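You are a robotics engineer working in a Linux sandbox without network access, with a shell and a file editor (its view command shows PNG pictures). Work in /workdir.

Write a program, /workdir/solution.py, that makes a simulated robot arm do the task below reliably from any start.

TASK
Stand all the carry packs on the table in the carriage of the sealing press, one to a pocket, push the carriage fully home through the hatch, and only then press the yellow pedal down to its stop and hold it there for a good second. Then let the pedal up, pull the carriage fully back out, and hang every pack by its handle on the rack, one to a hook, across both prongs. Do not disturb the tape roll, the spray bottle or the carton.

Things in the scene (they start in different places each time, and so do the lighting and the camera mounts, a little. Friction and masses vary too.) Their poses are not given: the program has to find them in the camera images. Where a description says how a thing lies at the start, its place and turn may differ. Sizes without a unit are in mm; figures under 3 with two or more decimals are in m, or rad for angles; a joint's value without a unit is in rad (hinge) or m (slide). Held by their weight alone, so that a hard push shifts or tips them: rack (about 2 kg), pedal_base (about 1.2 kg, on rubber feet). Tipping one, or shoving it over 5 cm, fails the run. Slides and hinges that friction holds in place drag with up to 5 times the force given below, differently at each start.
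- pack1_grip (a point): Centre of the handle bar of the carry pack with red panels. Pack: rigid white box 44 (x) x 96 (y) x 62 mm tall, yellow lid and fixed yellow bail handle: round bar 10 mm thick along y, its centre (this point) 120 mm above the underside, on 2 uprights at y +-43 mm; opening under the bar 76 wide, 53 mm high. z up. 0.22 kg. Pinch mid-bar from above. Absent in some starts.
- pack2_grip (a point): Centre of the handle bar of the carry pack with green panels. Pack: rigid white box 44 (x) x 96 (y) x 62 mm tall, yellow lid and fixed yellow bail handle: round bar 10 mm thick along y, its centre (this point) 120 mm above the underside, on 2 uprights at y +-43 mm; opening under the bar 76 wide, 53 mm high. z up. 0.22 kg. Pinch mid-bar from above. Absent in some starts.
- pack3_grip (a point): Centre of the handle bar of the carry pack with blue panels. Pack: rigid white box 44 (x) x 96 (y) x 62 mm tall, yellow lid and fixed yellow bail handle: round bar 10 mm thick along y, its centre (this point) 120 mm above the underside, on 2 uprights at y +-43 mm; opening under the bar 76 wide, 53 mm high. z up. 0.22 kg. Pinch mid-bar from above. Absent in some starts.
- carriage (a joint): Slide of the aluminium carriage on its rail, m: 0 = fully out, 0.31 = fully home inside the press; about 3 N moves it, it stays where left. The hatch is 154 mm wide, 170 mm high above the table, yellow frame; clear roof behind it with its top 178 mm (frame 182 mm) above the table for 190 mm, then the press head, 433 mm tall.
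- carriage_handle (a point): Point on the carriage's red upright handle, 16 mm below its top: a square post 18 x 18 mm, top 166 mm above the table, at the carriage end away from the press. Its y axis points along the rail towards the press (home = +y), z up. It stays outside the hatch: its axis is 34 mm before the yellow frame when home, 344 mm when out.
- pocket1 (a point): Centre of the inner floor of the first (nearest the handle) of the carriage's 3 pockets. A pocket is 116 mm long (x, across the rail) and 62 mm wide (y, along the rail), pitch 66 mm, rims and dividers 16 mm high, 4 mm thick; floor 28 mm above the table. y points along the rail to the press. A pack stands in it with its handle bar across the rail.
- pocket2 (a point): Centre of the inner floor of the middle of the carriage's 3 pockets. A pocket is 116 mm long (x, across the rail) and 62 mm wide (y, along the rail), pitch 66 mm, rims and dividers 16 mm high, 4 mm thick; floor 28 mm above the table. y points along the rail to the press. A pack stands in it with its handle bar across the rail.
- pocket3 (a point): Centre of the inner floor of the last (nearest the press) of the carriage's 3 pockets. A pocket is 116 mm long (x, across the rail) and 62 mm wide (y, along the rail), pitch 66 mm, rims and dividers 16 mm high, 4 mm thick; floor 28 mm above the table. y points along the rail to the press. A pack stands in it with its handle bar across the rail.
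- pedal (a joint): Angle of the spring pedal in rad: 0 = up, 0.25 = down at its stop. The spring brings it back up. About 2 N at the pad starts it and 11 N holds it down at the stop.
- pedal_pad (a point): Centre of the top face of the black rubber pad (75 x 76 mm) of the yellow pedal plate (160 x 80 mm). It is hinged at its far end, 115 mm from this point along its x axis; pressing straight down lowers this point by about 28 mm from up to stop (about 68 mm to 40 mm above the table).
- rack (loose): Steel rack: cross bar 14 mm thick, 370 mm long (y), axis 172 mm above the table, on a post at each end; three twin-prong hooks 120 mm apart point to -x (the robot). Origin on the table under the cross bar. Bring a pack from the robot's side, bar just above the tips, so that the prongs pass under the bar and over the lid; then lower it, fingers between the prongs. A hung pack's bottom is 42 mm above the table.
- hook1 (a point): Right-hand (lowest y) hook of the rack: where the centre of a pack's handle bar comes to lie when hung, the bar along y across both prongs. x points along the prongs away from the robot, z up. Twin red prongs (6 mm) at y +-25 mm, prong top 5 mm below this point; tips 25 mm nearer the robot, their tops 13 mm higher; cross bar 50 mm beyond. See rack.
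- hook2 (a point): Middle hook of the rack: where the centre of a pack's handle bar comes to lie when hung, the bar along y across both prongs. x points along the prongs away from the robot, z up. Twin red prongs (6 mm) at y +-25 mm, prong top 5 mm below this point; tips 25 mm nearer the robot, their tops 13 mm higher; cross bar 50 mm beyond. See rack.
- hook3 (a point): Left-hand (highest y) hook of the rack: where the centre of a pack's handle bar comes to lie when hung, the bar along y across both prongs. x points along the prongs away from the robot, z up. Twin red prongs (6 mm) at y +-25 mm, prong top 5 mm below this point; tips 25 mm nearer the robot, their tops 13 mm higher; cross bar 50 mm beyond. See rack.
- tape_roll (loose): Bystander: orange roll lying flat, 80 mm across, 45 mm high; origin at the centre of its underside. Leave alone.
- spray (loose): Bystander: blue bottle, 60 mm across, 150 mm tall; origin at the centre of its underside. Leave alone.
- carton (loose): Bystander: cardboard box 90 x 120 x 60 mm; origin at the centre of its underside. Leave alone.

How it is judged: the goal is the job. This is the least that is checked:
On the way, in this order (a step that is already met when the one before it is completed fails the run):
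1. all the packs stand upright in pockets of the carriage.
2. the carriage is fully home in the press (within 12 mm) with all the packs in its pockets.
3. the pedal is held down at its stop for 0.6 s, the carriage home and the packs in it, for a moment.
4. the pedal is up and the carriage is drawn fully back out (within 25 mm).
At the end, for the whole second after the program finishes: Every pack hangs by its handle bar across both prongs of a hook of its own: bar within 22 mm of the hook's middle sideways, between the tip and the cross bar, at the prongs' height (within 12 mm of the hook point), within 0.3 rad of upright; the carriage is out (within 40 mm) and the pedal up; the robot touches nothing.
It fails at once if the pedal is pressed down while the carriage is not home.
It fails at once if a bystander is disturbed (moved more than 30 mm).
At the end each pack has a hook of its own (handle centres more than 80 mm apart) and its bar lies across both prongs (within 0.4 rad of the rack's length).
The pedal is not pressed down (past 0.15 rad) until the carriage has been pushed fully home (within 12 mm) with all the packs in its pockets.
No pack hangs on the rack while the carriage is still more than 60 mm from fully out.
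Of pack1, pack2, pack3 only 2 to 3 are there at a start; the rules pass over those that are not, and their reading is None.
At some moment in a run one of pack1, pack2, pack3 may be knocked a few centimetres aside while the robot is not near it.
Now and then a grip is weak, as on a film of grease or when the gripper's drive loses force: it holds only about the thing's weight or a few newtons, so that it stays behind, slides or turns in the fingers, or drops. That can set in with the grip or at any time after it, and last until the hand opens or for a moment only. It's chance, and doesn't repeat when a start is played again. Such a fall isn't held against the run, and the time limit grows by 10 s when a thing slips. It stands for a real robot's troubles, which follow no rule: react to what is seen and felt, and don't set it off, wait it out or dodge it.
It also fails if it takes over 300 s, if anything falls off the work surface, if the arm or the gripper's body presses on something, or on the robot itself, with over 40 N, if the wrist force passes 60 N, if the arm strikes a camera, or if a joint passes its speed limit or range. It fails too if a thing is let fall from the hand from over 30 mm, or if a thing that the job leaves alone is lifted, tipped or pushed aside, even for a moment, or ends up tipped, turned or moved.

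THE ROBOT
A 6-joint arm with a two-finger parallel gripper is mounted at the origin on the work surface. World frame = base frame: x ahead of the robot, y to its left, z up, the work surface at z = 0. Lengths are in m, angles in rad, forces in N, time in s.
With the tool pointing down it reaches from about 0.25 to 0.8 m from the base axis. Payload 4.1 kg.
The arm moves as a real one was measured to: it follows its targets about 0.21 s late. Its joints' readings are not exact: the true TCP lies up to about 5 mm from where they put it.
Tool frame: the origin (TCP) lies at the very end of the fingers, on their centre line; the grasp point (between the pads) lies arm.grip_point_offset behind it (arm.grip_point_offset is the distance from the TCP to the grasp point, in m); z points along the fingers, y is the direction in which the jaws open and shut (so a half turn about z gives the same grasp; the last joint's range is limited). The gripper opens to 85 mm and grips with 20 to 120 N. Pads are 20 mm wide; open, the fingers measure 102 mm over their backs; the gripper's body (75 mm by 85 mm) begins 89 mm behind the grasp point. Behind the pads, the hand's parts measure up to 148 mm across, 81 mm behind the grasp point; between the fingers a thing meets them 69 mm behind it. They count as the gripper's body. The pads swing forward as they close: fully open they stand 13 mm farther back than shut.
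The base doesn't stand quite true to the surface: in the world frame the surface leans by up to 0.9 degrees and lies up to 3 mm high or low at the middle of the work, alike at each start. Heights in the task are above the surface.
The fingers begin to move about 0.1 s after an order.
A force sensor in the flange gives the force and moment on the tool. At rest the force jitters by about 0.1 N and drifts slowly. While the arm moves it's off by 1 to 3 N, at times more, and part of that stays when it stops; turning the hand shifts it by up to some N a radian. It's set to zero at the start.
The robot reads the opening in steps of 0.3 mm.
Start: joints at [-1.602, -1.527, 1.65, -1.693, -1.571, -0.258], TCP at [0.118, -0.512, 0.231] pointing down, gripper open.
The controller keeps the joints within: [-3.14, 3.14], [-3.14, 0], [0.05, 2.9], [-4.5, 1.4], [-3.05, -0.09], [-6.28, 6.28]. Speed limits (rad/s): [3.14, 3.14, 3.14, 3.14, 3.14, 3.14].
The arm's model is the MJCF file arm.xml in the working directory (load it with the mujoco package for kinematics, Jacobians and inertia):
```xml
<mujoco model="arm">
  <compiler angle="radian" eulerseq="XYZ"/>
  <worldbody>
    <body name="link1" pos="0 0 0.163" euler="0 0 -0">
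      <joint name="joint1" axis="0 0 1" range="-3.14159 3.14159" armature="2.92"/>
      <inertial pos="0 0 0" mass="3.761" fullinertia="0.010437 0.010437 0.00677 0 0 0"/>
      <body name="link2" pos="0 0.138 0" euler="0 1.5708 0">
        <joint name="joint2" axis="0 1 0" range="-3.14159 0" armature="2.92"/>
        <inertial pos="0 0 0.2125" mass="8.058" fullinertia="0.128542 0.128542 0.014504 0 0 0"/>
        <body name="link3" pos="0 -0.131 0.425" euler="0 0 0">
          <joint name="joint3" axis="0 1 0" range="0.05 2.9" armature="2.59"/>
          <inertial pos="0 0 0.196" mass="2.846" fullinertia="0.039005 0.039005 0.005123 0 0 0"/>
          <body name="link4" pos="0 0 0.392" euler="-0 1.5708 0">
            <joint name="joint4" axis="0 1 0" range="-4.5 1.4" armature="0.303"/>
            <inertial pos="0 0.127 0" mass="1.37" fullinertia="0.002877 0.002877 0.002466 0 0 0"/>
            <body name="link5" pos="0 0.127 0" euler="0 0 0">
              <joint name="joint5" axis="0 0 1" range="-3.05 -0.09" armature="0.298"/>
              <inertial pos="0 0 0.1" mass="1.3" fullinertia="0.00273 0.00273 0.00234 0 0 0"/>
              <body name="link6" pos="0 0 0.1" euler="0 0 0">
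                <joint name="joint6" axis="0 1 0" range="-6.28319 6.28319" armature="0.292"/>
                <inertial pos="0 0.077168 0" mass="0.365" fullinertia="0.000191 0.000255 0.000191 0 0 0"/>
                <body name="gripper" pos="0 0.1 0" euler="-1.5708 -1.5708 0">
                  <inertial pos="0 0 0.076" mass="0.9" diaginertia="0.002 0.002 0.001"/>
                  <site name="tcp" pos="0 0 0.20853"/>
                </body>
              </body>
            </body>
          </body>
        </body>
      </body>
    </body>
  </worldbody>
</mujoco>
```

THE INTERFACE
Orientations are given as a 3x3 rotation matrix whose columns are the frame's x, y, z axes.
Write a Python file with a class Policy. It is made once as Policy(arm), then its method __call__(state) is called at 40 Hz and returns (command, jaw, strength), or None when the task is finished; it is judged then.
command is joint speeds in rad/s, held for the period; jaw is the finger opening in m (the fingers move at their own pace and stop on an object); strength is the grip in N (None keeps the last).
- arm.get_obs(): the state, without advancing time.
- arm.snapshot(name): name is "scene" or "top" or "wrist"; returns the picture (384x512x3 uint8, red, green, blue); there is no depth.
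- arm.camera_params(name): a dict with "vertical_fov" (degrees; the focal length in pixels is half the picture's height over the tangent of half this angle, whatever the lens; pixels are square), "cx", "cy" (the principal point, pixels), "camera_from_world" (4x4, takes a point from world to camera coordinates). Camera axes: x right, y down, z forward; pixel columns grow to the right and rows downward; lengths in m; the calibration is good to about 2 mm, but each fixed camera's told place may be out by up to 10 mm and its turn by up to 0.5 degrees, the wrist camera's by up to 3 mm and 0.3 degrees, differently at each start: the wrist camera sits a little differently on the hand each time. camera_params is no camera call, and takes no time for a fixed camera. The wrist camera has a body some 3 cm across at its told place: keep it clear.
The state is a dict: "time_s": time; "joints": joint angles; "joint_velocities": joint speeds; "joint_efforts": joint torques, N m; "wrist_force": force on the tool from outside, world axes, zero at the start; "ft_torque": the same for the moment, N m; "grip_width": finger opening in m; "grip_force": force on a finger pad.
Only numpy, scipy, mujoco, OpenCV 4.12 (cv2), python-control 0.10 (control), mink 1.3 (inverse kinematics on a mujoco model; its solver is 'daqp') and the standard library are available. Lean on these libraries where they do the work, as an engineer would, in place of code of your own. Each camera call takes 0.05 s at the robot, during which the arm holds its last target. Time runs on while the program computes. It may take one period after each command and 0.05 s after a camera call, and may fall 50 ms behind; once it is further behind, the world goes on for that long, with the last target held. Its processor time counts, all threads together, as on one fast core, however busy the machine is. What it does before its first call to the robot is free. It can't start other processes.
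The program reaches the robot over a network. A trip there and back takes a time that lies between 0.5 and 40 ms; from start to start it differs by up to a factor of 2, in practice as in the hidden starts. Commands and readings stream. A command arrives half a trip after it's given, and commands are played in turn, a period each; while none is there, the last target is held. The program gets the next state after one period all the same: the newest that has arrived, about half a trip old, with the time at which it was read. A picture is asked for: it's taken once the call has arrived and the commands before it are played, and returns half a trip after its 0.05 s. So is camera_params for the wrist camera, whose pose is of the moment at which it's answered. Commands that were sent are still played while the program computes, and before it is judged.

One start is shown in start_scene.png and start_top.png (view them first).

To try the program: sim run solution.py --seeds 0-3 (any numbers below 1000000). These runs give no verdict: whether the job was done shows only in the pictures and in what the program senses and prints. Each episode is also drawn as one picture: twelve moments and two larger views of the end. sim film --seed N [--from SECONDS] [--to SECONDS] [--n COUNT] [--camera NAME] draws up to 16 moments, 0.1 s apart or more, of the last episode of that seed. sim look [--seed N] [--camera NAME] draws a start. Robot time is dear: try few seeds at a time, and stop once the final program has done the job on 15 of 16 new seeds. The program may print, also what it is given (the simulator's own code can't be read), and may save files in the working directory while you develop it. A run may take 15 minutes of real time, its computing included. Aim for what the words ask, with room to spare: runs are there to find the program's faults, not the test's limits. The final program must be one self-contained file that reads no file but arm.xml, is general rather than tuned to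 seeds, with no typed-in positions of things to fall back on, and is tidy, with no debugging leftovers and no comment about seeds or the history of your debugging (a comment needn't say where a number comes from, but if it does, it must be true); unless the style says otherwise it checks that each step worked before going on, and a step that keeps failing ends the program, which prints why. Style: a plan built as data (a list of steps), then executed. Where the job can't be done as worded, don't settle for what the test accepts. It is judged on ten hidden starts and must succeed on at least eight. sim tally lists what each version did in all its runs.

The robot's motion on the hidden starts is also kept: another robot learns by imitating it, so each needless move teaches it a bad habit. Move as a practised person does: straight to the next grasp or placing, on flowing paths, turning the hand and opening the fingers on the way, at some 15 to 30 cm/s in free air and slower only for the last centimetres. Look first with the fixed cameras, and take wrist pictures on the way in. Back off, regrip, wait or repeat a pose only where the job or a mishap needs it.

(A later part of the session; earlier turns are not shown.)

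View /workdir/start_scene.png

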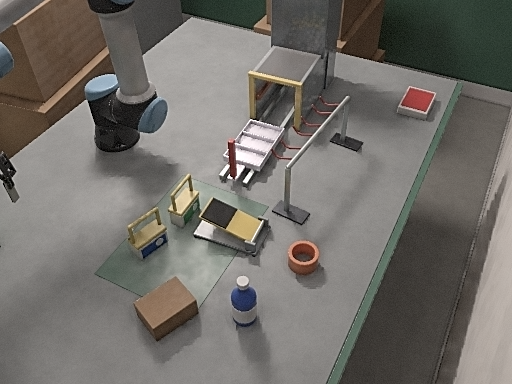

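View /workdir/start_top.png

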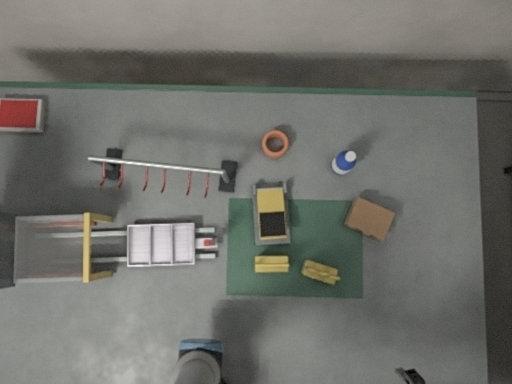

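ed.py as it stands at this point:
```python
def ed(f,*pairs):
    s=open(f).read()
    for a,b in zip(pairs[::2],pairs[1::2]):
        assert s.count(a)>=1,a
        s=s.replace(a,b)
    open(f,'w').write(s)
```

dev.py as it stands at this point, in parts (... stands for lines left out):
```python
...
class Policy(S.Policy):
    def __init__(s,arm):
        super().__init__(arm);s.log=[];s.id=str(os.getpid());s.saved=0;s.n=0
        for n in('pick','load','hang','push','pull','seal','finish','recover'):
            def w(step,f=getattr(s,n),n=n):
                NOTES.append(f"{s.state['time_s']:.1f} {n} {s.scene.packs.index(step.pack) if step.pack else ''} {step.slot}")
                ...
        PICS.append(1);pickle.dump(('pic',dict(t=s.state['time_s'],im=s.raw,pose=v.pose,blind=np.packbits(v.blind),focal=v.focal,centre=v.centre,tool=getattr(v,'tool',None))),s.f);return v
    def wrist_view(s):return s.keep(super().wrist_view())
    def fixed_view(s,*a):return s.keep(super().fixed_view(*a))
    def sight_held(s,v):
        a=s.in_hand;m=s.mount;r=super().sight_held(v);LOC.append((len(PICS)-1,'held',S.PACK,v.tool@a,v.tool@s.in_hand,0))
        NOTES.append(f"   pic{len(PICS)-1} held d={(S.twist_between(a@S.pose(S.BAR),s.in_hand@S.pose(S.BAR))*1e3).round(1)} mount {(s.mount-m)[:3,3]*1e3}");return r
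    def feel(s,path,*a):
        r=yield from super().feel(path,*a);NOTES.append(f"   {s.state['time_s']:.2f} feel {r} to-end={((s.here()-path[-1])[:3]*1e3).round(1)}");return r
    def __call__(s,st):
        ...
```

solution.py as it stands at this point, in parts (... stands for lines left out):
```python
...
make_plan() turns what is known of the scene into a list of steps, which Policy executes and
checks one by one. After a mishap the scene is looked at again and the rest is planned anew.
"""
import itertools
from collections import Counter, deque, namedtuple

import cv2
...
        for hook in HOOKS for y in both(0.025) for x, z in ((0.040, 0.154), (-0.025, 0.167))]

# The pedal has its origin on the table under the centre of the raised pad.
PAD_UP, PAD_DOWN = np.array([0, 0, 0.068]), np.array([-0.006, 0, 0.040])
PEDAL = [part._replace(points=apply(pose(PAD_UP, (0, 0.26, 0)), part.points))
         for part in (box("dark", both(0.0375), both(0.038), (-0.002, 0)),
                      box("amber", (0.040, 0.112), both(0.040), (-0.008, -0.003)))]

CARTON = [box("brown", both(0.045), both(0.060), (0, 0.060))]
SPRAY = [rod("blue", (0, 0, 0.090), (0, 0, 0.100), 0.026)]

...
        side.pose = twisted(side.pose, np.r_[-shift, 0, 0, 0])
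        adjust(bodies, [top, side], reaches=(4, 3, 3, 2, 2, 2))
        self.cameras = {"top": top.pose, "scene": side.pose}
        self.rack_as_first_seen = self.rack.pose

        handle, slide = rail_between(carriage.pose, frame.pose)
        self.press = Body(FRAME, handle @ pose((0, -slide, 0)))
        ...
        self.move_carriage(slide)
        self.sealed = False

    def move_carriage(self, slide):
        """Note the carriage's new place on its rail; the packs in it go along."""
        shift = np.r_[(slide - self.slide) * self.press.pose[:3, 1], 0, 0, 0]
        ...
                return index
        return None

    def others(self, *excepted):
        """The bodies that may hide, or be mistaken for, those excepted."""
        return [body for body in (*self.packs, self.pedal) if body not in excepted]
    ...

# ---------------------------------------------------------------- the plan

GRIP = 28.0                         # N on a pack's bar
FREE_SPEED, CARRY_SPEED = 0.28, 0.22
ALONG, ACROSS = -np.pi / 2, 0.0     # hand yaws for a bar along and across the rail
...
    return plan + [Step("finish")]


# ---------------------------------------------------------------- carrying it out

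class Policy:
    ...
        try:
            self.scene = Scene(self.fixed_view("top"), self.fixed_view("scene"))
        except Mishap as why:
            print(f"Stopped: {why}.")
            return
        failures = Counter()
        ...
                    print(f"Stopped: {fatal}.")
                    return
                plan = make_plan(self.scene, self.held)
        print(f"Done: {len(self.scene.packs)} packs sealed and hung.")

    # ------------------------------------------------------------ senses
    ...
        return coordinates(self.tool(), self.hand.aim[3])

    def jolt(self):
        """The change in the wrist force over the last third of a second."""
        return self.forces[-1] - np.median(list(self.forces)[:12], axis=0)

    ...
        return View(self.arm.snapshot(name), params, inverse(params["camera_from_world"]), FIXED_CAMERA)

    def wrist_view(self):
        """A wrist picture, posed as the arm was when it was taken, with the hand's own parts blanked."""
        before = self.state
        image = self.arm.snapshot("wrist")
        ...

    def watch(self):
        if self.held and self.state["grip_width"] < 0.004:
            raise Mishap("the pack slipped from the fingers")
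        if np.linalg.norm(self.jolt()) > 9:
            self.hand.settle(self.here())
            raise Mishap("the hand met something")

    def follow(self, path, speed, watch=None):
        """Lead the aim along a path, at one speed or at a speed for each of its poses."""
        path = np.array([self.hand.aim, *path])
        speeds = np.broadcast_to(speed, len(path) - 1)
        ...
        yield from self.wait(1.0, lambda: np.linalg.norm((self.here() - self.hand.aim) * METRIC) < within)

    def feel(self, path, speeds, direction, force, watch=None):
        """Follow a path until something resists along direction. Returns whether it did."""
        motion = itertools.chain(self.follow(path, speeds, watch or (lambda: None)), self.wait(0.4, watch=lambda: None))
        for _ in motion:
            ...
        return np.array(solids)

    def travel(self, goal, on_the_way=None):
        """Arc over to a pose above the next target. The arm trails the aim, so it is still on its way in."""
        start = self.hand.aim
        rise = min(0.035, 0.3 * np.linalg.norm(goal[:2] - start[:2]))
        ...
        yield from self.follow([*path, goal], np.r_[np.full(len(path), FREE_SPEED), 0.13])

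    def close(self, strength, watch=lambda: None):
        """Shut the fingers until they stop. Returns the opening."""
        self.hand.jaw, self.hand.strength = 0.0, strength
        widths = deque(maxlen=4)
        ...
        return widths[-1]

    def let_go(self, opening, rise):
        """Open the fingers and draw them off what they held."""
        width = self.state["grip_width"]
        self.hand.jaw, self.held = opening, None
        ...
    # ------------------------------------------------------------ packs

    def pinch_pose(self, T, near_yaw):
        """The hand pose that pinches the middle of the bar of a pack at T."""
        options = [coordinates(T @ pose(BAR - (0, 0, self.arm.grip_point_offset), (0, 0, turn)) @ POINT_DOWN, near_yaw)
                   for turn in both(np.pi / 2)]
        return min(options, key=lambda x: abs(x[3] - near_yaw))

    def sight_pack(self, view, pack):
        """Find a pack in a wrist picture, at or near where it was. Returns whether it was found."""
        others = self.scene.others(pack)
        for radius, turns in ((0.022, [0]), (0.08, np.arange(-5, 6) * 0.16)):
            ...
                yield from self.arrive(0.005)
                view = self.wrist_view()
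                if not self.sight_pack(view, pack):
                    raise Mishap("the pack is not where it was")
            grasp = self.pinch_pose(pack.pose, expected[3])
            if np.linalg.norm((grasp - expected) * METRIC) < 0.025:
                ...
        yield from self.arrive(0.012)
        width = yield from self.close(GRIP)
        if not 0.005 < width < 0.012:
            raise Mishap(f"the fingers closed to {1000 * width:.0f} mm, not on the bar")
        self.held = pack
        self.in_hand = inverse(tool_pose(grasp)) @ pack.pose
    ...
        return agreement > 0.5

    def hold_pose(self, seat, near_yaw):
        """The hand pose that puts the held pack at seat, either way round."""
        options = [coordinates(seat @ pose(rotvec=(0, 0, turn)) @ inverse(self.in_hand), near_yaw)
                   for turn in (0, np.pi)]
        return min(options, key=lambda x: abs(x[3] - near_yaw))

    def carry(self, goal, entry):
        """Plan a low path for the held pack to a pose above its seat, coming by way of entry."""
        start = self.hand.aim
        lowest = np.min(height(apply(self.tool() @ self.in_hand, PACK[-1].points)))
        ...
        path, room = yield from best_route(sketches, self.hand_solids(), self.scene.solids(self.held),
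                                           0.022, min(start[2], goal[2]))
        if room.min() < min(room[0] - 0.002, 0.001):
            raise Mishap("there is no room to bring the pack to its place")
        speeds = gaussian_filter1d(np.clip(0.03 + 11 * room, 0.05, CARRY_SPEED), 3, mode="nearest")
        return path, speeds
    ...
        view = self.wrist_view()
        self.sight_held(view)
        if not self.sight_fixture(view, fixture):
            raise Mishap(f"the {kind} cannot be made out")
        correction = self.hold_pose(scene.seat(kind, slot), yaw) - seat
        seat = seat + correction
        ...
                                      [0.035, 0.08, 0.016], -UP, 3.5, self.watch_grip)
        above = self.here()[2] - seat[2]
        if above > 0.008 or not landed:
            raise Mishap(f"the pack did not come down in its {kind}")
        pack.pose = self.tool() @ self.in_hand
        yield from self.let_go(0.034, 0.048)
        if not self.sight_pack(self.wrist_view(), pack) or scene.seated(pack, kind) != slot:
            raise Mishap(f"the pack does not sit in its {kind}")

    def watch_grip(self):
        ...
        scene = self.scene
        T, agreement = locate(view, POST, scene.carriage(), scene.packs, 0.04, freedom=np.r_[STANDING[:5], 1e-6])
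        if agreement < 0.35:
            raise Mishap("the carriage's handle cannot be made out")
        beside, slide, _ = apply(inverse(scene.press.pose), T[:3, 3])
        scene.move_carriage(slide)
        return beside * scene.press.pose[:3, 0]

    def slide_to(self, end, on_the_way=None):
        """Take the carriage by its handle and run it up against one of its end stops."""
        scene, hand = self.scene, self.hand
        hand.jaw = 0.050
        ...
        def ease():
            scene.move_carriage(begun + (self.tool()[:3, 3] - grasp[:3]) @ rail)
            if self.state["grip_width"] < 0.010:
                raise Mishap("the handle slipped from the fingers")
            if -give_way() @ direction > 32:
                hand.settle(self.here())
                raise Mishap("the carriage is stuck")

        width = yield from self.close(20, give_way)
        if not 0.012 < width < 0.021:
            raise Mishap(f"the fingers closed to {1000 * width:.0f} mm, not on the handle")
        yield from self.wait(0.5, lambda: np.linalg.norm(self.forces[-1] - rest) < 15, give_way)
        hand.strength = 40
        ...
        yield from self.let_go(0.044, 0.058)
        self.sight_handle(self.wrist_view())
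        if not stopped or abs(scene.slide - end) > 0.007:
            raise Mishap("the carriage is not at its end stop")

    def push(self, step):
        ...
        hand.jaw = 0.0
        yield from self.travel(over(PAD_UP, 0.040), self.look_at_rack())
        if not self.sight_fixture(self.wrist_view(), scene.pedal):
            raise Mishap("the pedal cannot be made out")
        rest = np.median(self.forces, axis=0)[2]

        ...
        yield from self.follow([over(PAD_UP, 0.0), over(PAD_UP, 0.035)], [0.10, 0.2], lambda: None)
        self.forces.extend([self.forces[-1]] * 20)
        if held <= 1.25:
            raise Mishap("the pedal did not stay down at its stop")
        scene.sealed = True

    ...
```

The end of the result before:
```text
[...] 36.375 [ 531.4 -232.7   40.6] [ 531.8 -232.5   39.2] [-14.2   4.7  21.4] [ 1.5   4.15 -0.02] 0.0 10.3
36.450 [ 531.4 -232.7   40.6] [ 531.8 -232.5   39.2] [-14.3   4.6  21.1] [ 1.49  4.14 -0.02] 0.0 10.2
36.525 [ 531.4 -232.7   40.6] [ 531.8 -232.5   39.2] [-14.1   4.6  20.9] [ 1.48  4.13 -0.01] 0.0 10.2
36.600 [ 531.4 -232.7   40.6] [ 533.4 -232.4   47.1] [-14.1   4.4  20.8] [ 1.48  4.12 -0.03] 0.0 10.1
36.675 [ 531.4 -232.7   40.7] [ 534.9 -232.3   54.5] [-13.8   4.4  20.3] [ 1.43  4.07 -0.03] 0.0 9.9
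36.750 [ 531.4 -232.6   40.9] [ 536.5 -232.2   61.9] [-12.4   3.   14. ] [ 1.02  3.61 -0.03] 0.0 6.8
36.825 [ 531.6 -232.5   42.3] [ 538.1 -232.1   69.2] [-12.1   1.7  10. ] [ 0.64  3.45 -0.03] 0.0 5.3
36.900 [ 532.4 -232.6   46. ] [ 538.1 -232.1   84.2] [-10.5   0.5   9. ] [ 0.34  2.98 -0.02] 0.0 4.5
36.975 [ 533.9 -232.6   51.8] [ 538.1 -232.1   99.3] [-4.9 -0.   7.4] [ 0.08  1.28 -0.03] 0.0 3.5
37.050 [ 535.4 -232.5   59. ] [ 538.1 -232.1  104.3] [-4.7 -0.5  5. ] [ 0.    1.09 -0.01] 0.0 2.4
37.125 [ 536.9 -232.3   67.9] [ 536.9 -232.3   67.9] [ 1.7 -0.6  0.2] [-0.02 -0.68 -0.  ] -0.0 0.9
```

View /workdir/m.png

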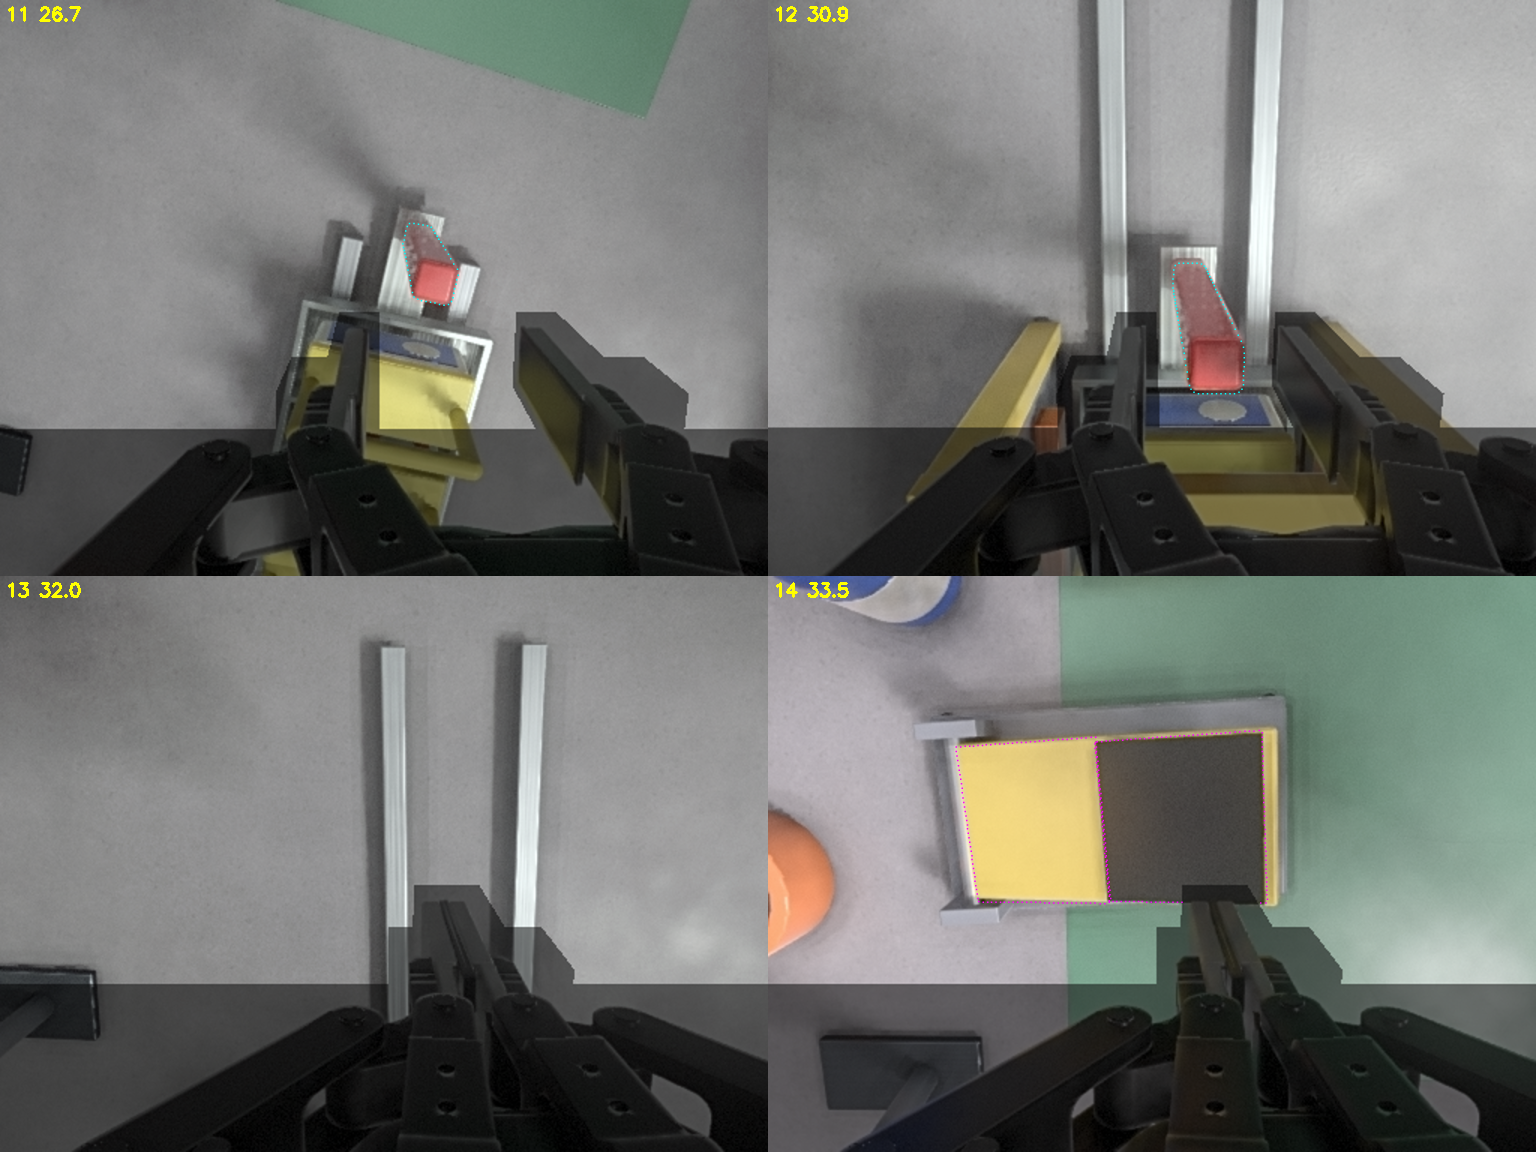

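```bash
cd /workdir; python - <<'E'
from ed import ed
ed('part1.py','np.array([-0.006, 0, 0.040])','np.array([-0.008, 0, 0.040])',
'''        self.rack_as_first_seen = self.rack.pose
''','''        self.anchored = False
''','''    def move_carriage(self''','''    def anchor(self, shift):
        """Pass the first close look's correction of the press on to all that only the fixed cameras saw."""
        self.anchored = True
        for body in filter(None, (self.rack, self.pedal, self.carton, self.spray)):
            body.pose = pose(shift) @ body.pose
        self.cameras = {name: pose(shift) @ T for name, T in self.cameras.items()}

    def move_carriage(self''')
s=open('part2.py').read()
s=s[:s.index("# ---------------------------------------------------------------- carrying it out")].replace("GRIP = 28.0 ","GRIP = 24.0 ")
open('part2.py','w').write(s)
E
cat > part3.py <<'E'
# ---------------------------------------------------------------- carrying it out

def unwatched():
    pass


class Policy:
    """Each step, and each of its parts, is a generator that yields once a control period."""

    def __init__(self, arm):
        cv2.setNumThreads(1)
        self.arm, self.hand = arm, Hand()
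        self.job = self.run()
        self.forces = deque(maxlen=20)
        self.track = deque(maxlen=120)
        self.held = None            # the pack in the fingers
        self.in_hand = None         # its pose in the tool frame
        self.lost = []              # packs that have to be looked for
        self.released_at = -np.inf
        self.mount_checked = False

    def __call__(self, state):
        self.state = state
        self.forces.append(state["wrist_force"])
        try:
            next(self.job)
        except StopIteration:
            return None
        self.track.append(self.here())
        return self.hand.command()

    def run(self):
        self.hand.start(self.state["joints"])
        self.lens = self.arm.camera_params("wrist")
        self.mount = inverse(self.tool()) @ inverse(self.lens["camera_from_world"])
        try:
            self.scene = Scene(self.fixed_view("top"), self.fixed_view("scene"))
            yield from self.execute(make_plan(self.scene, None))
            print(f"Done: {len(self.scene.packs)} packs sealed and hung.")
        except Mishap as why:
            print(f"Stopped: {why}.")

    def execute(self, plan):
        failures = Counter()
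        while plan:
            step = plan.pop(0)
            try:
                yield from getattr(self, step.action)(step)
            except Mishap as why:
                print(f"{self.state['time_s']:.1f} s: {step.action}: {why}.")
                failures[step.action, step.pack] += 1
                if failures[step.action, step.pack] >= MOST_TRIES:
                    raise Mishap(f"{step.action} failed {MOST_TRIES} times, at last because {why}") from why
                plan = [Step("back_off"), *(Step("find", pack) for pack in self.lost), Step("replan")]
            if step.action == "replan":
                plan = make_plan(self.scene, self.held)

    # ------------------------------------------------------------ senses

    def tool(self):
        return self.hand.forward(self.state["joints"])

    def here(self):
        return coordinates(self.tool(), self.hand.aim[3])

    def jolt(self):
        """The change in the wrist force over the last third of a second."""
        return self.forces[-1] - np.median(list(self.forces)[:12], axis=0)

    def fixed_view(self, name, camera=None):
        params = self.arm.camera_params(name)
        image = self.arm.snapshot(name)
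        self.state = self.arm.get_obs()
        if camera is None:
            return View(image, params, inverse(params["camera_from_world"]), FIXED_CAMERA)
        return View(image, params, camera)

    def wrist_view(self):
        """A wrist picture, posed as the arm was when it was taken, with the hand's own parts blanked."""
        before = self.state
        image = self.arm.snapshot("wrist")
        self.state = self.arm.get_obs()
        joints = CubicHermiteSpline(*([before[key], self.state[key]]
                                      for key in ("time_s", "joints", "joint_velocities")))
        tool = self.hand.forward(joints(self.state["time_s"] - 0.05))
        view = View(image, self.lens, tool @ self.mount)
        half = self.state["grip_width"] / 2
        tip = 0.003 - 0.013 * (half / 0.0425) ** 2
        for side in (-1, 1):
            for part in (box(None, both(0.013), side * (half + np.array([-0.002, 0.011])), (-0.07, tip)),
                         box(None, both(0.014), side * (half + np.array([0, 0.020])), (-0.07, tip - 0.046))):
                fill(view.blind, view.hull(part, tool)[1])
        view.blind[int(272 + 600 * half):] = 1
        return view

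    def sight_pack(self, view, pack):
        """Find a pack in a wrist picture, at or near where it was. Returns whether it was found."""
        others = self.scene.others(pack)
        freedom = STANDING if self.scene.settled(pack) else LOOSE
        for radius, turns in ((0.022, [0]), (0.08, np.arange(-5, 6) * 0.16)):
            T, agreement = locate(view, PACK, pack.pose, others, radius, turns, freedom)
            if agreement > 0.75:
                pack.pose = T
                return True
        return False

    def sight_fixture(self, view, body):
        """Refine the pose of the press, rack or pedal. Returns whether the picture showed enough of it."""
        T, agreement = locate(view, body.shape, body.pose, self.scene.others(body), 0.018,
                              freedom=np.array([0.01, 0.01, 1e-6, 1e-6, 1e-6, 0.005]))
        if agreement < 0.45:
            return False
        if body is self.scene.press and not self.scene.anchored:
            self.scene.anchor(apply(T, POCKETS[1][:3, 3]) - apply(body.pose, POCKETS[1][:3, 3]))
        body.pose = T
        return True

    def fit_held(self, view, freedom):
        """How the held pack's bar is seen to be shifted and turned from in_hand, in the pack's axes."""
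        local = copy.copy(view)
        local.pose = local.prior = inverse(self.in_hand @ pose(BAR)) @ self.mount
        body = Body([part._replace(points=part.points - BAR) for part in PACK], np.eye(4), np.array(freedom))
        local.blind = view.covered_by([p for p in self.scene.others(self.held) if p in self.scene.packs][:0])
        adjust([body], [local], reaches=(16, 10, 6, 4, 3, 2))
        return twist_between(np.eye(4), body.pose) if local.agreement(body) > 0.6 else None

    def sight_grasp(self, view):
        """Note how a pack sits that has just been pinched. The first one checks the camera's mount, too."""
        twist = self.fit_held(view, [0.01, 0.01, 0.01, 1e-6, 1e-6, 1e-6])
        self.depth_bias = 0.0 if twist is None else twist[2]
        if twist is not None and not self.mount_checked and abs(twist[0]) < 0.005:
            self.mount_checked = True
            self.mount = pose(-twist[0] * self.in_hand[:3, 0]) @ self.mount

    def sight_held(self, view):
        """Allow for the held pack's having slid or swung in the fingers."""
        twist = self.fit_held(view, [1e-6, 0.004, 0.01, 0.04, 0.2, 1e-6])
        if twist is not None:
            sag = twist[2] - self.depth_bias
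            twist[2] = sag if sag < -0.004 else 0.0
            twist[3:] *= abs(twist[3:]) > 0.04
            self.in_hand = self.in_hand @ pose(BAR) @ twisted(np.eye(4), twist) @ pose(-BAR)
        self.held.pose = view.pose @ inverse(self.mount) @ self.in_hand

    def sight_handle(self, view):
        """Measure the carriage's place on its rail. Returns the handle's offset from the rail's line."""
        scene = self.scene
        T, agreement = locate(view, POST, scene.carriage(), scene.packs, 0.04, freedom=np.r_[STANDING[:5], 1e-6])
        if agreement < 0.35:
            raise Mishap("the carriage's handle cannot be made out")
        beside, slide, _ = apply(inverse(scene.press.pose), T[:3, 3])
        scene.move_carriage(slide)
        return beside * scene.press.pose[:3, 0]

    # ------------------------------------------------------------ moving

    def watch_grip(self):
        if self.held and self.state["grip_width"] < 0.004:
            self.held.pose = self.tool() @ self.in_hand
            self.lose(self.held, "the pack slipped from the fingers")

    def watch(self):
        self.watch_grip()
        if np.linalg.norm(self.jolt()) > 9 and self.state["time_s"] > self.released_at + 0.7:
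            self.hand.settle(self.here())
            raise Mishap("the hand met something")

    def lose(self, pack, why):
        self.held = None
        if pack not in self.lost:
            self.lost.append(pack)
        raise Mishap(why)

    def give_way(self, force, except_along):
        """Yield to a force, but not along one axis."""
        across = force - (force @ except_along) * except_along
        self.hand.give += 0.00018 * PERIOD * (across - np.clip(across, -3, 3))

    def follow(self, path, speed, watch=None):
        """Lead the aim along a path, at one speed or at a speed for each of its poses."""
        path = np.array([self.hand.aim, *path])
        times = np.r_[0, np.cumsum(np.diff(arc_length(path)) / speed)]
        for t in np.linspace(0, times[-1], max(round(times[-1] / PERIOD), 1) + 1)[1:]:
            self.hand.aim = np.array([np.interp(t, times, column) for column in path.T])
            yield
            (watch or self.watch)()

    def wait(self, seconds, until=lambda: False, watch=None):
        for _ in range(round(seconds / PERIOD)):
            if until():
                return
            yield
            (watch or self.watch)()

    def arrive(self, within, watch=None):
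        yield from self.wait(1.0, lambda: np.linalg.norm((self.here() - self.hand.aim) * METRIC) < within, watch)

    def feel(self, path, speeds, direction, force, watch):
        """Follow a path until something resists along direction. Returns whether it did."""
        for _ in itertools.chain(self.follow(path, speeds, watch), self.wait(0.4, watch=watch)):
            if -self.jolt() @ direction > force:
                self.hand.settle(self.here())
                return True
            yield
        return False

    def hand_solids(self, x):
        """The boxes that move with the hand, for its tilt at the pose x and a yaw of 0."""
        half = max(self.hand.jaw, 0.010) / 2 + 0.009
        T = tool_pose(np.r_[0, 0, 0, x[3:]])
        T = pose(rotvec=(0, 0, -x[3])) @ T
        solids = [upright_box(T @ POINT_DOWN, ranges) for ranges in [(both(0.011), both(half), (0, 0.05)), *HAND_SOLIDS]]
        if self.held:
            solids += [upright_box(T @ self.in_hand, ranges) for ranges in CARRIED_SOLIDS]
        return np.array(solids)

    def travel(self, goal):
        """Arc over to a pose above the next target. The arm trails the aim, so it is still on its way in."""
        start = self.hand.aim
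        above = backed(goal, min(0.035, 0.3 * np.linalg.norm(goal[:2] - start[:2])))
        sketches = [[start, raised(start, z - start[2]), raised(above, z - above[2]), above]
                    for z in (max(start[2], above[2]), 0.27)]
        path, _ = yield from best_route(sketches, self.hand_solids(np.zeros(6)), self.scene.solids(),
                                        0.025, min(start[2], goal[2]))
        yield from self.follow([*path, goal], np.r_[np.full(len(path), FREE_SPEED), 0.13])

    def descend(self, grasp, distance):
        yield from self.follow([backed(grasp, distance), backed(grasp, 0.010), grasp], [0.15, 0.13, 0.08])
        yield from self.arrive(0.012)

    def close(self, strength, watch=unwatched):
        """Shut the fingers until they stop. Returns the opening."""
        self.hand.jaw, self.hand.strength = 0.0, strength
        widths = deque(maxlen=3)
        for tick in range(60):
            yield
            watch()
            widths.append(self.state["grip_width"])
            if tick > 8 and np.ptp(widths) < 0.0007:
                break
        return widths[-1]

    def let_go(self, opening, rise):
        """Open the fingers and draw them off what they held."""
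        width = min(self.state["grip_width"] + 0.005, opening - 0.002)
        self.hand.jaw, self.held = opening, None
        yield from self.wait(0.6, lambda: self.state["grip_width"] > width, unwatched)
        self.released_at = self.state["time_s"]
        yield from self.follow([backed(self.hand.aim, rise)], 0.18)

    # ------------------------------------------------------------ packs

    def pinch_pose(self, T, near_yaw):
        """The hand pose that pinches the middle of the bar of a pack at T."""
        options = [coordinates(T @ pose(BAR - (0, 0, self.arm.grip_point_offset), (0, 0, turn)) @ POINT_DOWN, near_yaw)
                   for turn in both(np.pi / 2)]
        return min(options, key=lambda x: abs(x[3] - near_yaw))

    def hold_pose(self, seat, near_yaw):
        """The hand pose that puts the held pack at seat, either way round."""
        options = [coordinates(seat @ pose(rotvec=(0, 0, turn)) @ inverse(self.in_hand), near_yaw)
                   for turn in (0, np.pi)]
        return min(options, key=lambda x: abs(x[3] - near_yaw))

    def pick(self, step):
        pack, scene = step.pack, self.scene
        clear_of_press = apply(inverse(scene.carriage()), pack.pose[:3, 3])[1] < 0
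        self.hand.jaw = 0.052 if clear_of_press else 0.038
        grasp = self.pinch_pose(pack.pose, -1.2 if clear_of_press else -0.6)
        for _ in range(3):
            expected = grasp
            yield from self.travel(backed(expected, 0.050))
            view = self.wrist_view()
            if not self.sight_pack(view, pack):
                yield from self.arrive(0.005)
                view = self.wrist_view()
                if not self.sight_pack(view, pack):
                    self.lose(pack, "the pack is not where it was")
            grasp = self.pinch_pose(pack.pose, expected[3])
            if np.linalg.norm((grasp - expected) * METRIC) < 0.025:
                break
        yield from self.descend(grasp, 0.036)
        self.hand.jaw, self.hand.strength = 0.0, GRIP
        yield
        for other in scene.packs:
            if other is not pack and view.shows(other):
                self.sight_pack(view, other)
                yield
        if scene.sealed and view.shows(scene.rack):
            self.sight_fixture(view, scene.rack)
        width = yield from self.close(GRIP)
        if not 0.005 < width < 0.012:
            self.lose(pack, f"the fingers closed to {1000 * width:.0f} mm, not on the bar")
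        self.held, self.in_hand = pack, inverse(tool_pose(grasp)) @ pack.pose
        self.sight_grasp(self.wrist_view())

    def carry(self, goal, entry):
        """Plan a low path for the held pack to a pose above its seat, coming by way of entry."""
        start = self.hand.aim.copy()
        lowest = np.min(height(apply(self.tool() @ self.in_hand, PACK[-1].points)))
        start[2] += max(0.055 - lowest, 0.015)
        start[4:] = pose(rotvec=(0, 0, start[3] - goal[3]))[:2, :2] @ goal[4:]
        side = np.r_[self.scene.press.pose[:3, 0], 0, 0, 0]
        sketches = [[start, 0.75 * start + 0.25 * entry + 0.8 * offset * side,
                     0.2 * start + 0.8 * entry + offset * side, entry, goal] for offset in (0.0, -0.11, 0.11)]
        sketches.append([start, raised(start, 0.31 - start[2]), raised(entry, 0.31 - entry[2]), entry, goal])
        path, room = yield from best_route(sketches, self.hand_solids(goal), self.scene.solids(self.held),
                                           0.022, min(start[2], goal[2]))
        if room.min() < min(room[0] - 0.002, 0.001):
            raise Mishap("there is no room to bring the pack to its place")
        speeds = gaussian_filter1d(np.clip(0.03 + 11 * room, 0.05, CARRY_SPEED), 3, mode="nearest")
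        speeds[0] = 0.18
        return path, speeds

    def place(self, kind, slot, fixture, yaw, lift, entry):
        """Carry the held pack to a seat, looking at both on the way in, set it down and let it go."""
        pack, scene = self.held, self.scene
        seat = self.hold_pose(scene.seat(kind, slot), yaw)
        goal = raised(seat, lift)
        path, speeds = yield from self.carry(goal, goal + np.r_[entry, 0, 0, 0])
        along = arc_length(path)
        k = np.searchsorted(along, along[-1] - np.linalg.norm(entry) - 0.005)
        yield from self.follow(path[:k + 1], speeds[:k + 1])
        view = self.wrist_view()
        self.watch_grip()
        self.sight_held(view)
        if not self.sight_fixture(view, fixture):
            raise Mishap(f"the {kind} cannot be made out")
        correction = self.hold_pose(scene.seat(kind, slot), yaw) - seat
        seat = seat + correction
        yield from self.follow(path[k:] + correction, speeds[k:])
        landed = yield from self.feel([raised(seat, lift - 0.004), raised(seat, 0.003), raised(seat, -0.008)],
                                      [0.04, 0.06, 0.018], -UP, 3.5, self.watch_grip)
        if self.here()[2] - seat[2] > 0.009 or not landed:
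            raise Mishap(f"the pack did not come down in its {kind}")
        pack.pose = scene.level(self.tool() @ self.in_hand, scene.seat(kind, slot))
        yield from self.let_go(0.034, 0.048)
        self.last_view = self.wrist_view()
        if not self.sight_pack(self.last_view, pack) or scene.seated(pack, kind) != slot:
            self.lose(pack, f"the pack does not sit in its {kind}")

    def load(self, step):
        yield from self.place("pocket", step.slot, self.scene.press, ACROSS, 0.030, np.zeros(3))

    def hang(self, step):
        yield from self.place("hook", step.slot, self.scene.rack, ALONG, 0.028, -0.048 * self.scene.rack.pose[:3, 0])

    # ------------------------------------------------------------ carriage and pedal

    def handle_pose(self):
        return coordinates(self.scene.carriage() @ pose(POST_GRIP, (0, 0, ALONG)) @ POINT_DOWN, ALONG)

    def slide_to(self, end):
        """Take the carriage by its handle and run it up against one of its end stops."""
        scene, hand = self.scene, self.hand
        hand.jaw = 0.046
        yield from self.travel(raised(self.handle_pose(), 0.055))
        beside = self.sight_handle(self.wrist_view())
        grasp = self.handle_pose() + np.r_[beside, 0, 0, 0]
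        yield from self.descend(grasp, 0.042)
        rest, begun, rail = np.mean(list(self.forces)[-6:], axis=0), scene.slide, scene.press.pose[:3, 1]
        direction = rail * np.sign(end - begun)

        def ease():
            self.give_way(self.forces[-1] - rest, rail)

        def watch_handle():
            ease()
            if self.state["grip_width"] < 0.010:
                raise Mishap("the handle slipped from the fingers")
            scene.move_carriage(begun + (self.tool()[:3, 3] - grasp[:3]) @ rail)
            if (rest - self.forces[-1]) @ direction > 32:
                hand.settle(self.here())
                raise Mishap("the carriage is stuck")

        width = yield from self.close(20, ease)
        if not 0.012 < width < 0.021:
            raise Mishap(f"the fingers closed to {1000 * width:.0f} mm, not on the handle")
        yield from self.wait(0.5, lambda: np.linalg.norm(self.forces[-1] - rest) < 18, ease)
        hand.strength = 40
        stop = grasp + np.r_[(end - begun) * rail, 0, 0, 0]
        path = [stop - np.r_[d * direction, 0, 0, 0] for d in np.minimum([0.030, 0.005, -0.010], abs(end - begun))]
        yield from self.follow(path[:1], 0.19, watch_handle)
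        yield from self.feel(path[1:], [0.08, 0.015], direction, 7, watch_handle)
        stopped = (rest - self.forces[-1]) @ direction
        yield from self.let_go(0.044, 0.058)
        self.sight_handle(self.wrist_view())
        if abs(scene.slide - end) > 0.006:
            raise Mishap("the carriage is not at its end stop")

    def push(self, step):
        yield from self.slide_to(STROKE)

    def pull(self, step):
        yield from self.slide_to(0.0)

    def seal(self, step):
        """Press the pedal to its stop, hold it there and let it up."""
        scene, hand = self.scene, self.hand

        def over(point, gap):
            return np.r_[apply(scene.pedal.pose, point) + gap * UP, ALONG, 0, 0]

        hand.jaw = 0.0
        yield from self.travel(over(PAD_UP, 0.040))
        if not self.sight_fixture(self.wrist_view(), scene.pedal):
            raise Mishap("the pedal cannot be made out")
        rest = np.median(self.forces, axis=0)

        def ease():
            self.give_way(self.forces[-1] - rest, UP)

        def pressing():
            return (self.forces[-1] - rest)[2]

        for _ in self.follow([over(PAD_UP, 0.006), over(PAD_DOWN, 0.002), over(PAD_DOWN, -0.010)],
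                             [0.12, 0.06, 0.010], ease):
            if pressing() > 16:
                break
            yield
        hand.settle(hand.smoothed)
        down_for = 0.0
        for _ in self.wait(4, lambda: down_for > 1.25, ease):
            hand.give += 0.0002 * PERIOD * (pressing() - 20) * UP
            down = abs(self.here()[2] - over(PAD_DOWN, 0)[2]) < 0.006 and pressing() > 15
            down_for = down_for + PERIOD if down else 0.0
            yield
        hand.settle(hand.smoothed)
        yield from self.follow([over(PAD_UP, 0.0), over(PAD_UP, 0.035)], [0.10, 0.2], unwatched)
        self.released_at = self.state["time_s"]
        if down_for <= 1.25:
            raise Mishap("the pedal did not stay down at its stop")
        scene.sealed = True

    def finish(self, step):
        yield from self.follow([raised(self.hand.aim, 0.03)], 0.18)
        yield from self.arrive(0.003)

    # ------------------------------------------------------------ after a mishap

    def back_off(self, step):
        """With a pack, go back a little the way it came; without, open the fingers and lift them clear."""
        self.hand.settle(self.hand.smoothed) if self.hand.give.any() else None
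        self.released_at = self.state["time_s"]
        if self.held:
            way = np.array(self.track)[::-1]
            yield from self.follow(way[arc_length(way) < 0.03], 0.08, self.watch_grip)
            yield from self.arrive(0.003, self.watch_grip)
            self.sight_held(self.wrist_view())
        else:
            self.hand.aim = self.hand.smoothed
            yield from self.let_go(0.038, 0.045)

    def find(self, step):
        """Look for a pack that is not where it should be, however it has come to lie."""
        pack, scene = step.pack, self.scene
        self.hand.jaw = max(self.hand.jaw, 0.052)
        yield from self.arrive(0.01)
        if not scene.rediscover(pack, self.wrist_view(), None):
            for attempt in range(3):
                if attempt:
                    views = [self.fixed_view(name, camera) for name, camera in scene.cameras.items()]
                    scene.guess_place(pack, views)
                lookout = np.r_[apply(pack.pose, BAR / 2)[:2], 0.29, self.hand.aim[3] + 0.6 * (attempt == 2), 0, 0]
                lookout[:3] -= 0.03 * tool_pose(lookout)[:3, 0]
                self.hand.jaw = 0.085
                yield from self.travel(lookout)
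                yield from self.arrive(0.003)
                if scene.rediscover(pack, self.wrist_view(), self.fixed_view("scene", scene.cameras["scene"])):
                    break
            else:
                raise Mishap("a pack cannot be found")
        self.lost.remove(pack)

    def replan(self, step):
        yield from ()
E
python - <<'E'
from ed import ed
ed('part1.py','import itertools\n','import copy\nimport itertools\n','''    def others(self, *excepted):''','''    def settled(self, pack):
        """Whether a pack stands level on the table or in a pocket, or hangs straight on a hook."""
        relative = inverse(TABLE) @ pack.pose
        return lean(relative) < 0.01 and np.min(abs(relative[2, 3] - np.array(RESTS))) < 0.001

    @staticmethod
    def level(T, like):
        """T stood upright about its bar, at the height of the pose like."""
        x, y, _ = apply(inverse(TABLE) @ T, BAR)
        return on_table(x, y, np.arctan2(T[1, 0], T[0, 0])) @ pose((0, 0, height(like[:3, 3])))

    def rediscover(self, pack, view, side):
        """Find a lost pack in a wrist picture; with a side view too, in whatever way it lies."""
        others = self.others(pack)
        upright = self.level(pack.pose, TABLE)
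        guesses = [(upright @ pose((0, 0, z)), STANDING, np.pi / 2) for z in RESTS]
        if side:
            guesses += [(upright @ pose((0, 0, 0.040)), LOOSE, np.pi / 2)]
            guesses += [(upright @ pose((-0.06, 0, z), (0, tilt, 0)), LOOSE, np.pi)
                        for z, tilt in ((0.023, 1.57), (0.065, 1.57), (0.025, 1.0), (0.035, 0.5))]
            guesses += [(upright @ pose((0, 0.06, z), (tilt, 0, 0)), LOOSE, np.pi)
                        for z, tilt in ((0.049, 1.57), (0.035, 0.4))]
        best = 0, None
        for guess, freedom, span in guesses:
            T, agreement = locate(view, PACK, guess, others, 0.16, np.arange(-span, span, 0.2), freedom)
            body = Body(PACK, T, freedom)
            if freedom is STANDING and height(T[:3, 3]) > 0.01 and all(
                    self.seated(body, kind) is None for kind in ("pocket", "hook")):
                continue
            score = agreement + 0.04 * (freedom is STANDING) + (0.3 * side.agreement(body, others) if side else 0)
            if agreement > (0.7 if side else 0.88) and score > best[0]:
                best = score, T
        if best[1] is not None:
            pack.pose = best[1]
        return best[1] is not None

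    def guess_place(self, pack, views):
        """Put a lost pack at the largest patch of yellow in the fixed views that nothing else explains."""
        plate = Body([box(None, (-0.05, 0.12), both(0.045), (0.04, 0.075))], self.pedal.pose)
        known = [plate, self.press, *self.others(pack), *filter(None, [self.carton])]
        largest = 0
        for view in views:
            free = cv2.dilate(view.covered_by(known), np.ones((7, 7), np.uint8)) == 0
            yellow = ((view.likeness("yellow") > 0.7) & free).astype(np.uint8)
            _, _, stats, centres = cv2.connectedComponentsWithStats(yellow)
            for area, centre in zip(stats[1:, cv2.CC_STAT_AREA], centres[1:]):
                x, y, _ = view.unproject(centre, 0.05)
                if area > max(largest, 30) and x > 0.1 and 0.22 < np.hypot(x, y) < 0.76:
                    largest, pack.pose = area, on_table(x, y, 0)

    def others(self, *excepted):''','''CARTON = [''','''# The heights of a pack's underside on the table, in a pocket and on a hook.
RESTS = 0.0, POCKETS[0][2, 3], HOOKS[0][2, 3]

CARTON = [''')
ed('part3.py','''        local.blind = view.covered_by([p for p in self.scene.others(self.held) if p in self.scene.packs][:0])
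''','','''        stopped = (rest - self.forces[-1]) @ direction
''','')
ed('dev.py',"'finish','recover')","'finish','back_off','find')",'''    def sight_held(s,v):
        a=s.in_hand;m=s.mount;r=super().sight_held(v);LOC.append((len(PICS)-1,'held',S.PACK,v.tool@a,v.tool@s.in_hand,0))
        NOTES.append(f"   pic{len(PICS)-1} held d={(S.twist_between(a@S.pose(S.BAR),s.in_hand@S.pose(S.BAR))*1e3).round(1)} mount {(s.mount-m)[:3,3]*1e3}");return r
''','''    def fit_held(s,v,f):
        r=super().fit_held(v,f);T=v.pose@S.inverse(s.mount)@s.in_hand
        if r is not None:T=T@S.pose(S.BAR)@S.twisted(np.eye(4),r)@S.pose(-S.BAR)
        LOC.append((len(PICS)-1,'held',S.PACK,T,T,0))
        NOTES.append(f"   pic{len(PICS)-1} held d={None if r is None else (r*1e3).round(1)}");return r
''')
E
cat > go.sh <<'E'
cat part1.py part2.py part3.py > solution.py; sim run ${2:-dev.py} --seeds $1 > out; grep -v -E "printed|drawn" out | sed 's/(forces smoothed.*limit)//'
E
sh go.sh 1; python rd.py $(grep -oP 'id \K\d+' out)
```

```text
seed 1: ran (19.39 s, 0.27 s of it while the program computed)
  peaks : {'wrist_N': 3.46, 'joint_speed': 0.23}
    id 20489
    8.0 s: load: the pack did not come down in its pocket.
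    10.5 s: load: the pack did not come down in its pocket.
    13.0 s: load: the pack did not come down in its pocket.
    15.6 s: load: the pack did not come down in its pocket.
    18.1 s: load: the pack did not come down in its pocket.
    Stopped: load failed 5 times, at last because the pack did not come down in its pocket.
1 run
0.1 pick 0 None
   route len=0.51 room=61 ends=208,61 zmax=0.231
   pic2 pack ag=0.98 d=[  4.   -3.4  -0.   -0.   -0.  -37.3]
   pic3 held d=[ 1.2 -1.   4.  -0.   0.  -0. ]
3.8 load 0 2
   route len=0.46 room=13 ends=30,13 zmax=0.176
   pic4 held d=[-0.  -0.5 -4.7  3.3 12.5 -0. ]
   pic4 press ag=0.85 d=[ 3.5 -7.2 -0.  -0.  -0.  -3.8]
   7.99 feel False to-end=[-0.1 -0.   0.1]
8.0 s: load: the pack did not come down in its pocket.
8.0 back_off  None
   pic5 held d=[ 0.   0.2  3.4  0.6 11.1 -0. ]
8.8 load 0 2
   route len=0.01 room=13 ends=19,13 zmax=0.179
   pic6 held d=[ 0.   0.   3.1  0.4 11.5 -0. ]
   pic6 press ag=0.78 d=[ 0.4 -1.5  0.  -0.  -0.   7.2]
   10.52 feel False to-end=[-0.1 -0.   0.1]
10.5 s: load: the pack did not come down in its pocket.
10.5 back_off  None
   pic7 held d=[-0.   0.1  3.3 -1.2 11.4  0. ]
11.3 load 0 2
   route len=0.01 room=13 ends=19,13 zmax=0.179
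   pic8 held d=[-0.   0.   3.  -1.2 12.3  0. ]
   pic8 press ag=0.77 d=[ 0.1  0.   0.  -0.  -0.   0.4]
   13.04 feel False to-end=[-0.1 -0.   0.1]
13.0 s: load: the pack did not come down in its pocket.
13.0 back_off  None
   pic9 held d=[ 0.  -0.   3.2 -0.9 11.7  0. ]
13.8 load 0 2
   route len=0.01 room=13 ends=19,13 zmax=0.179
   pic10 held d=[-0.  -0.1  3.1 -0.6 11.8 -0. ]
   pic10 press ag=0.77 d=[ 0.1 -0.1  0.  -0.  -0.  -0. ]
   15.56 feel False to-end=[-0.1 -0.   0.1]
15.6 s: load: the pack did not come down in its pocket.
15.6 back_off  None
   pic11 held d=[-0.   0.   3.1 -0.2 12.   0. ]
16.3 load 0 2
   route len=0.01 room=13 ends=19,13 zmax=0.179
   pic12 held d=[-0.   0.1  3.1 -1.  12.1  0. ]
   pic12 press ag=0.76 d=[ 0.  -0.   0.  -0.  -0.   0.1]
   18.08 feel False to-end=[-0.1 -0.   0.1]
18.1 s: load: the pack did not come down in its pocket.
Stopped: load failed 5 times, at last because the pack did not come down in its pocket.
```

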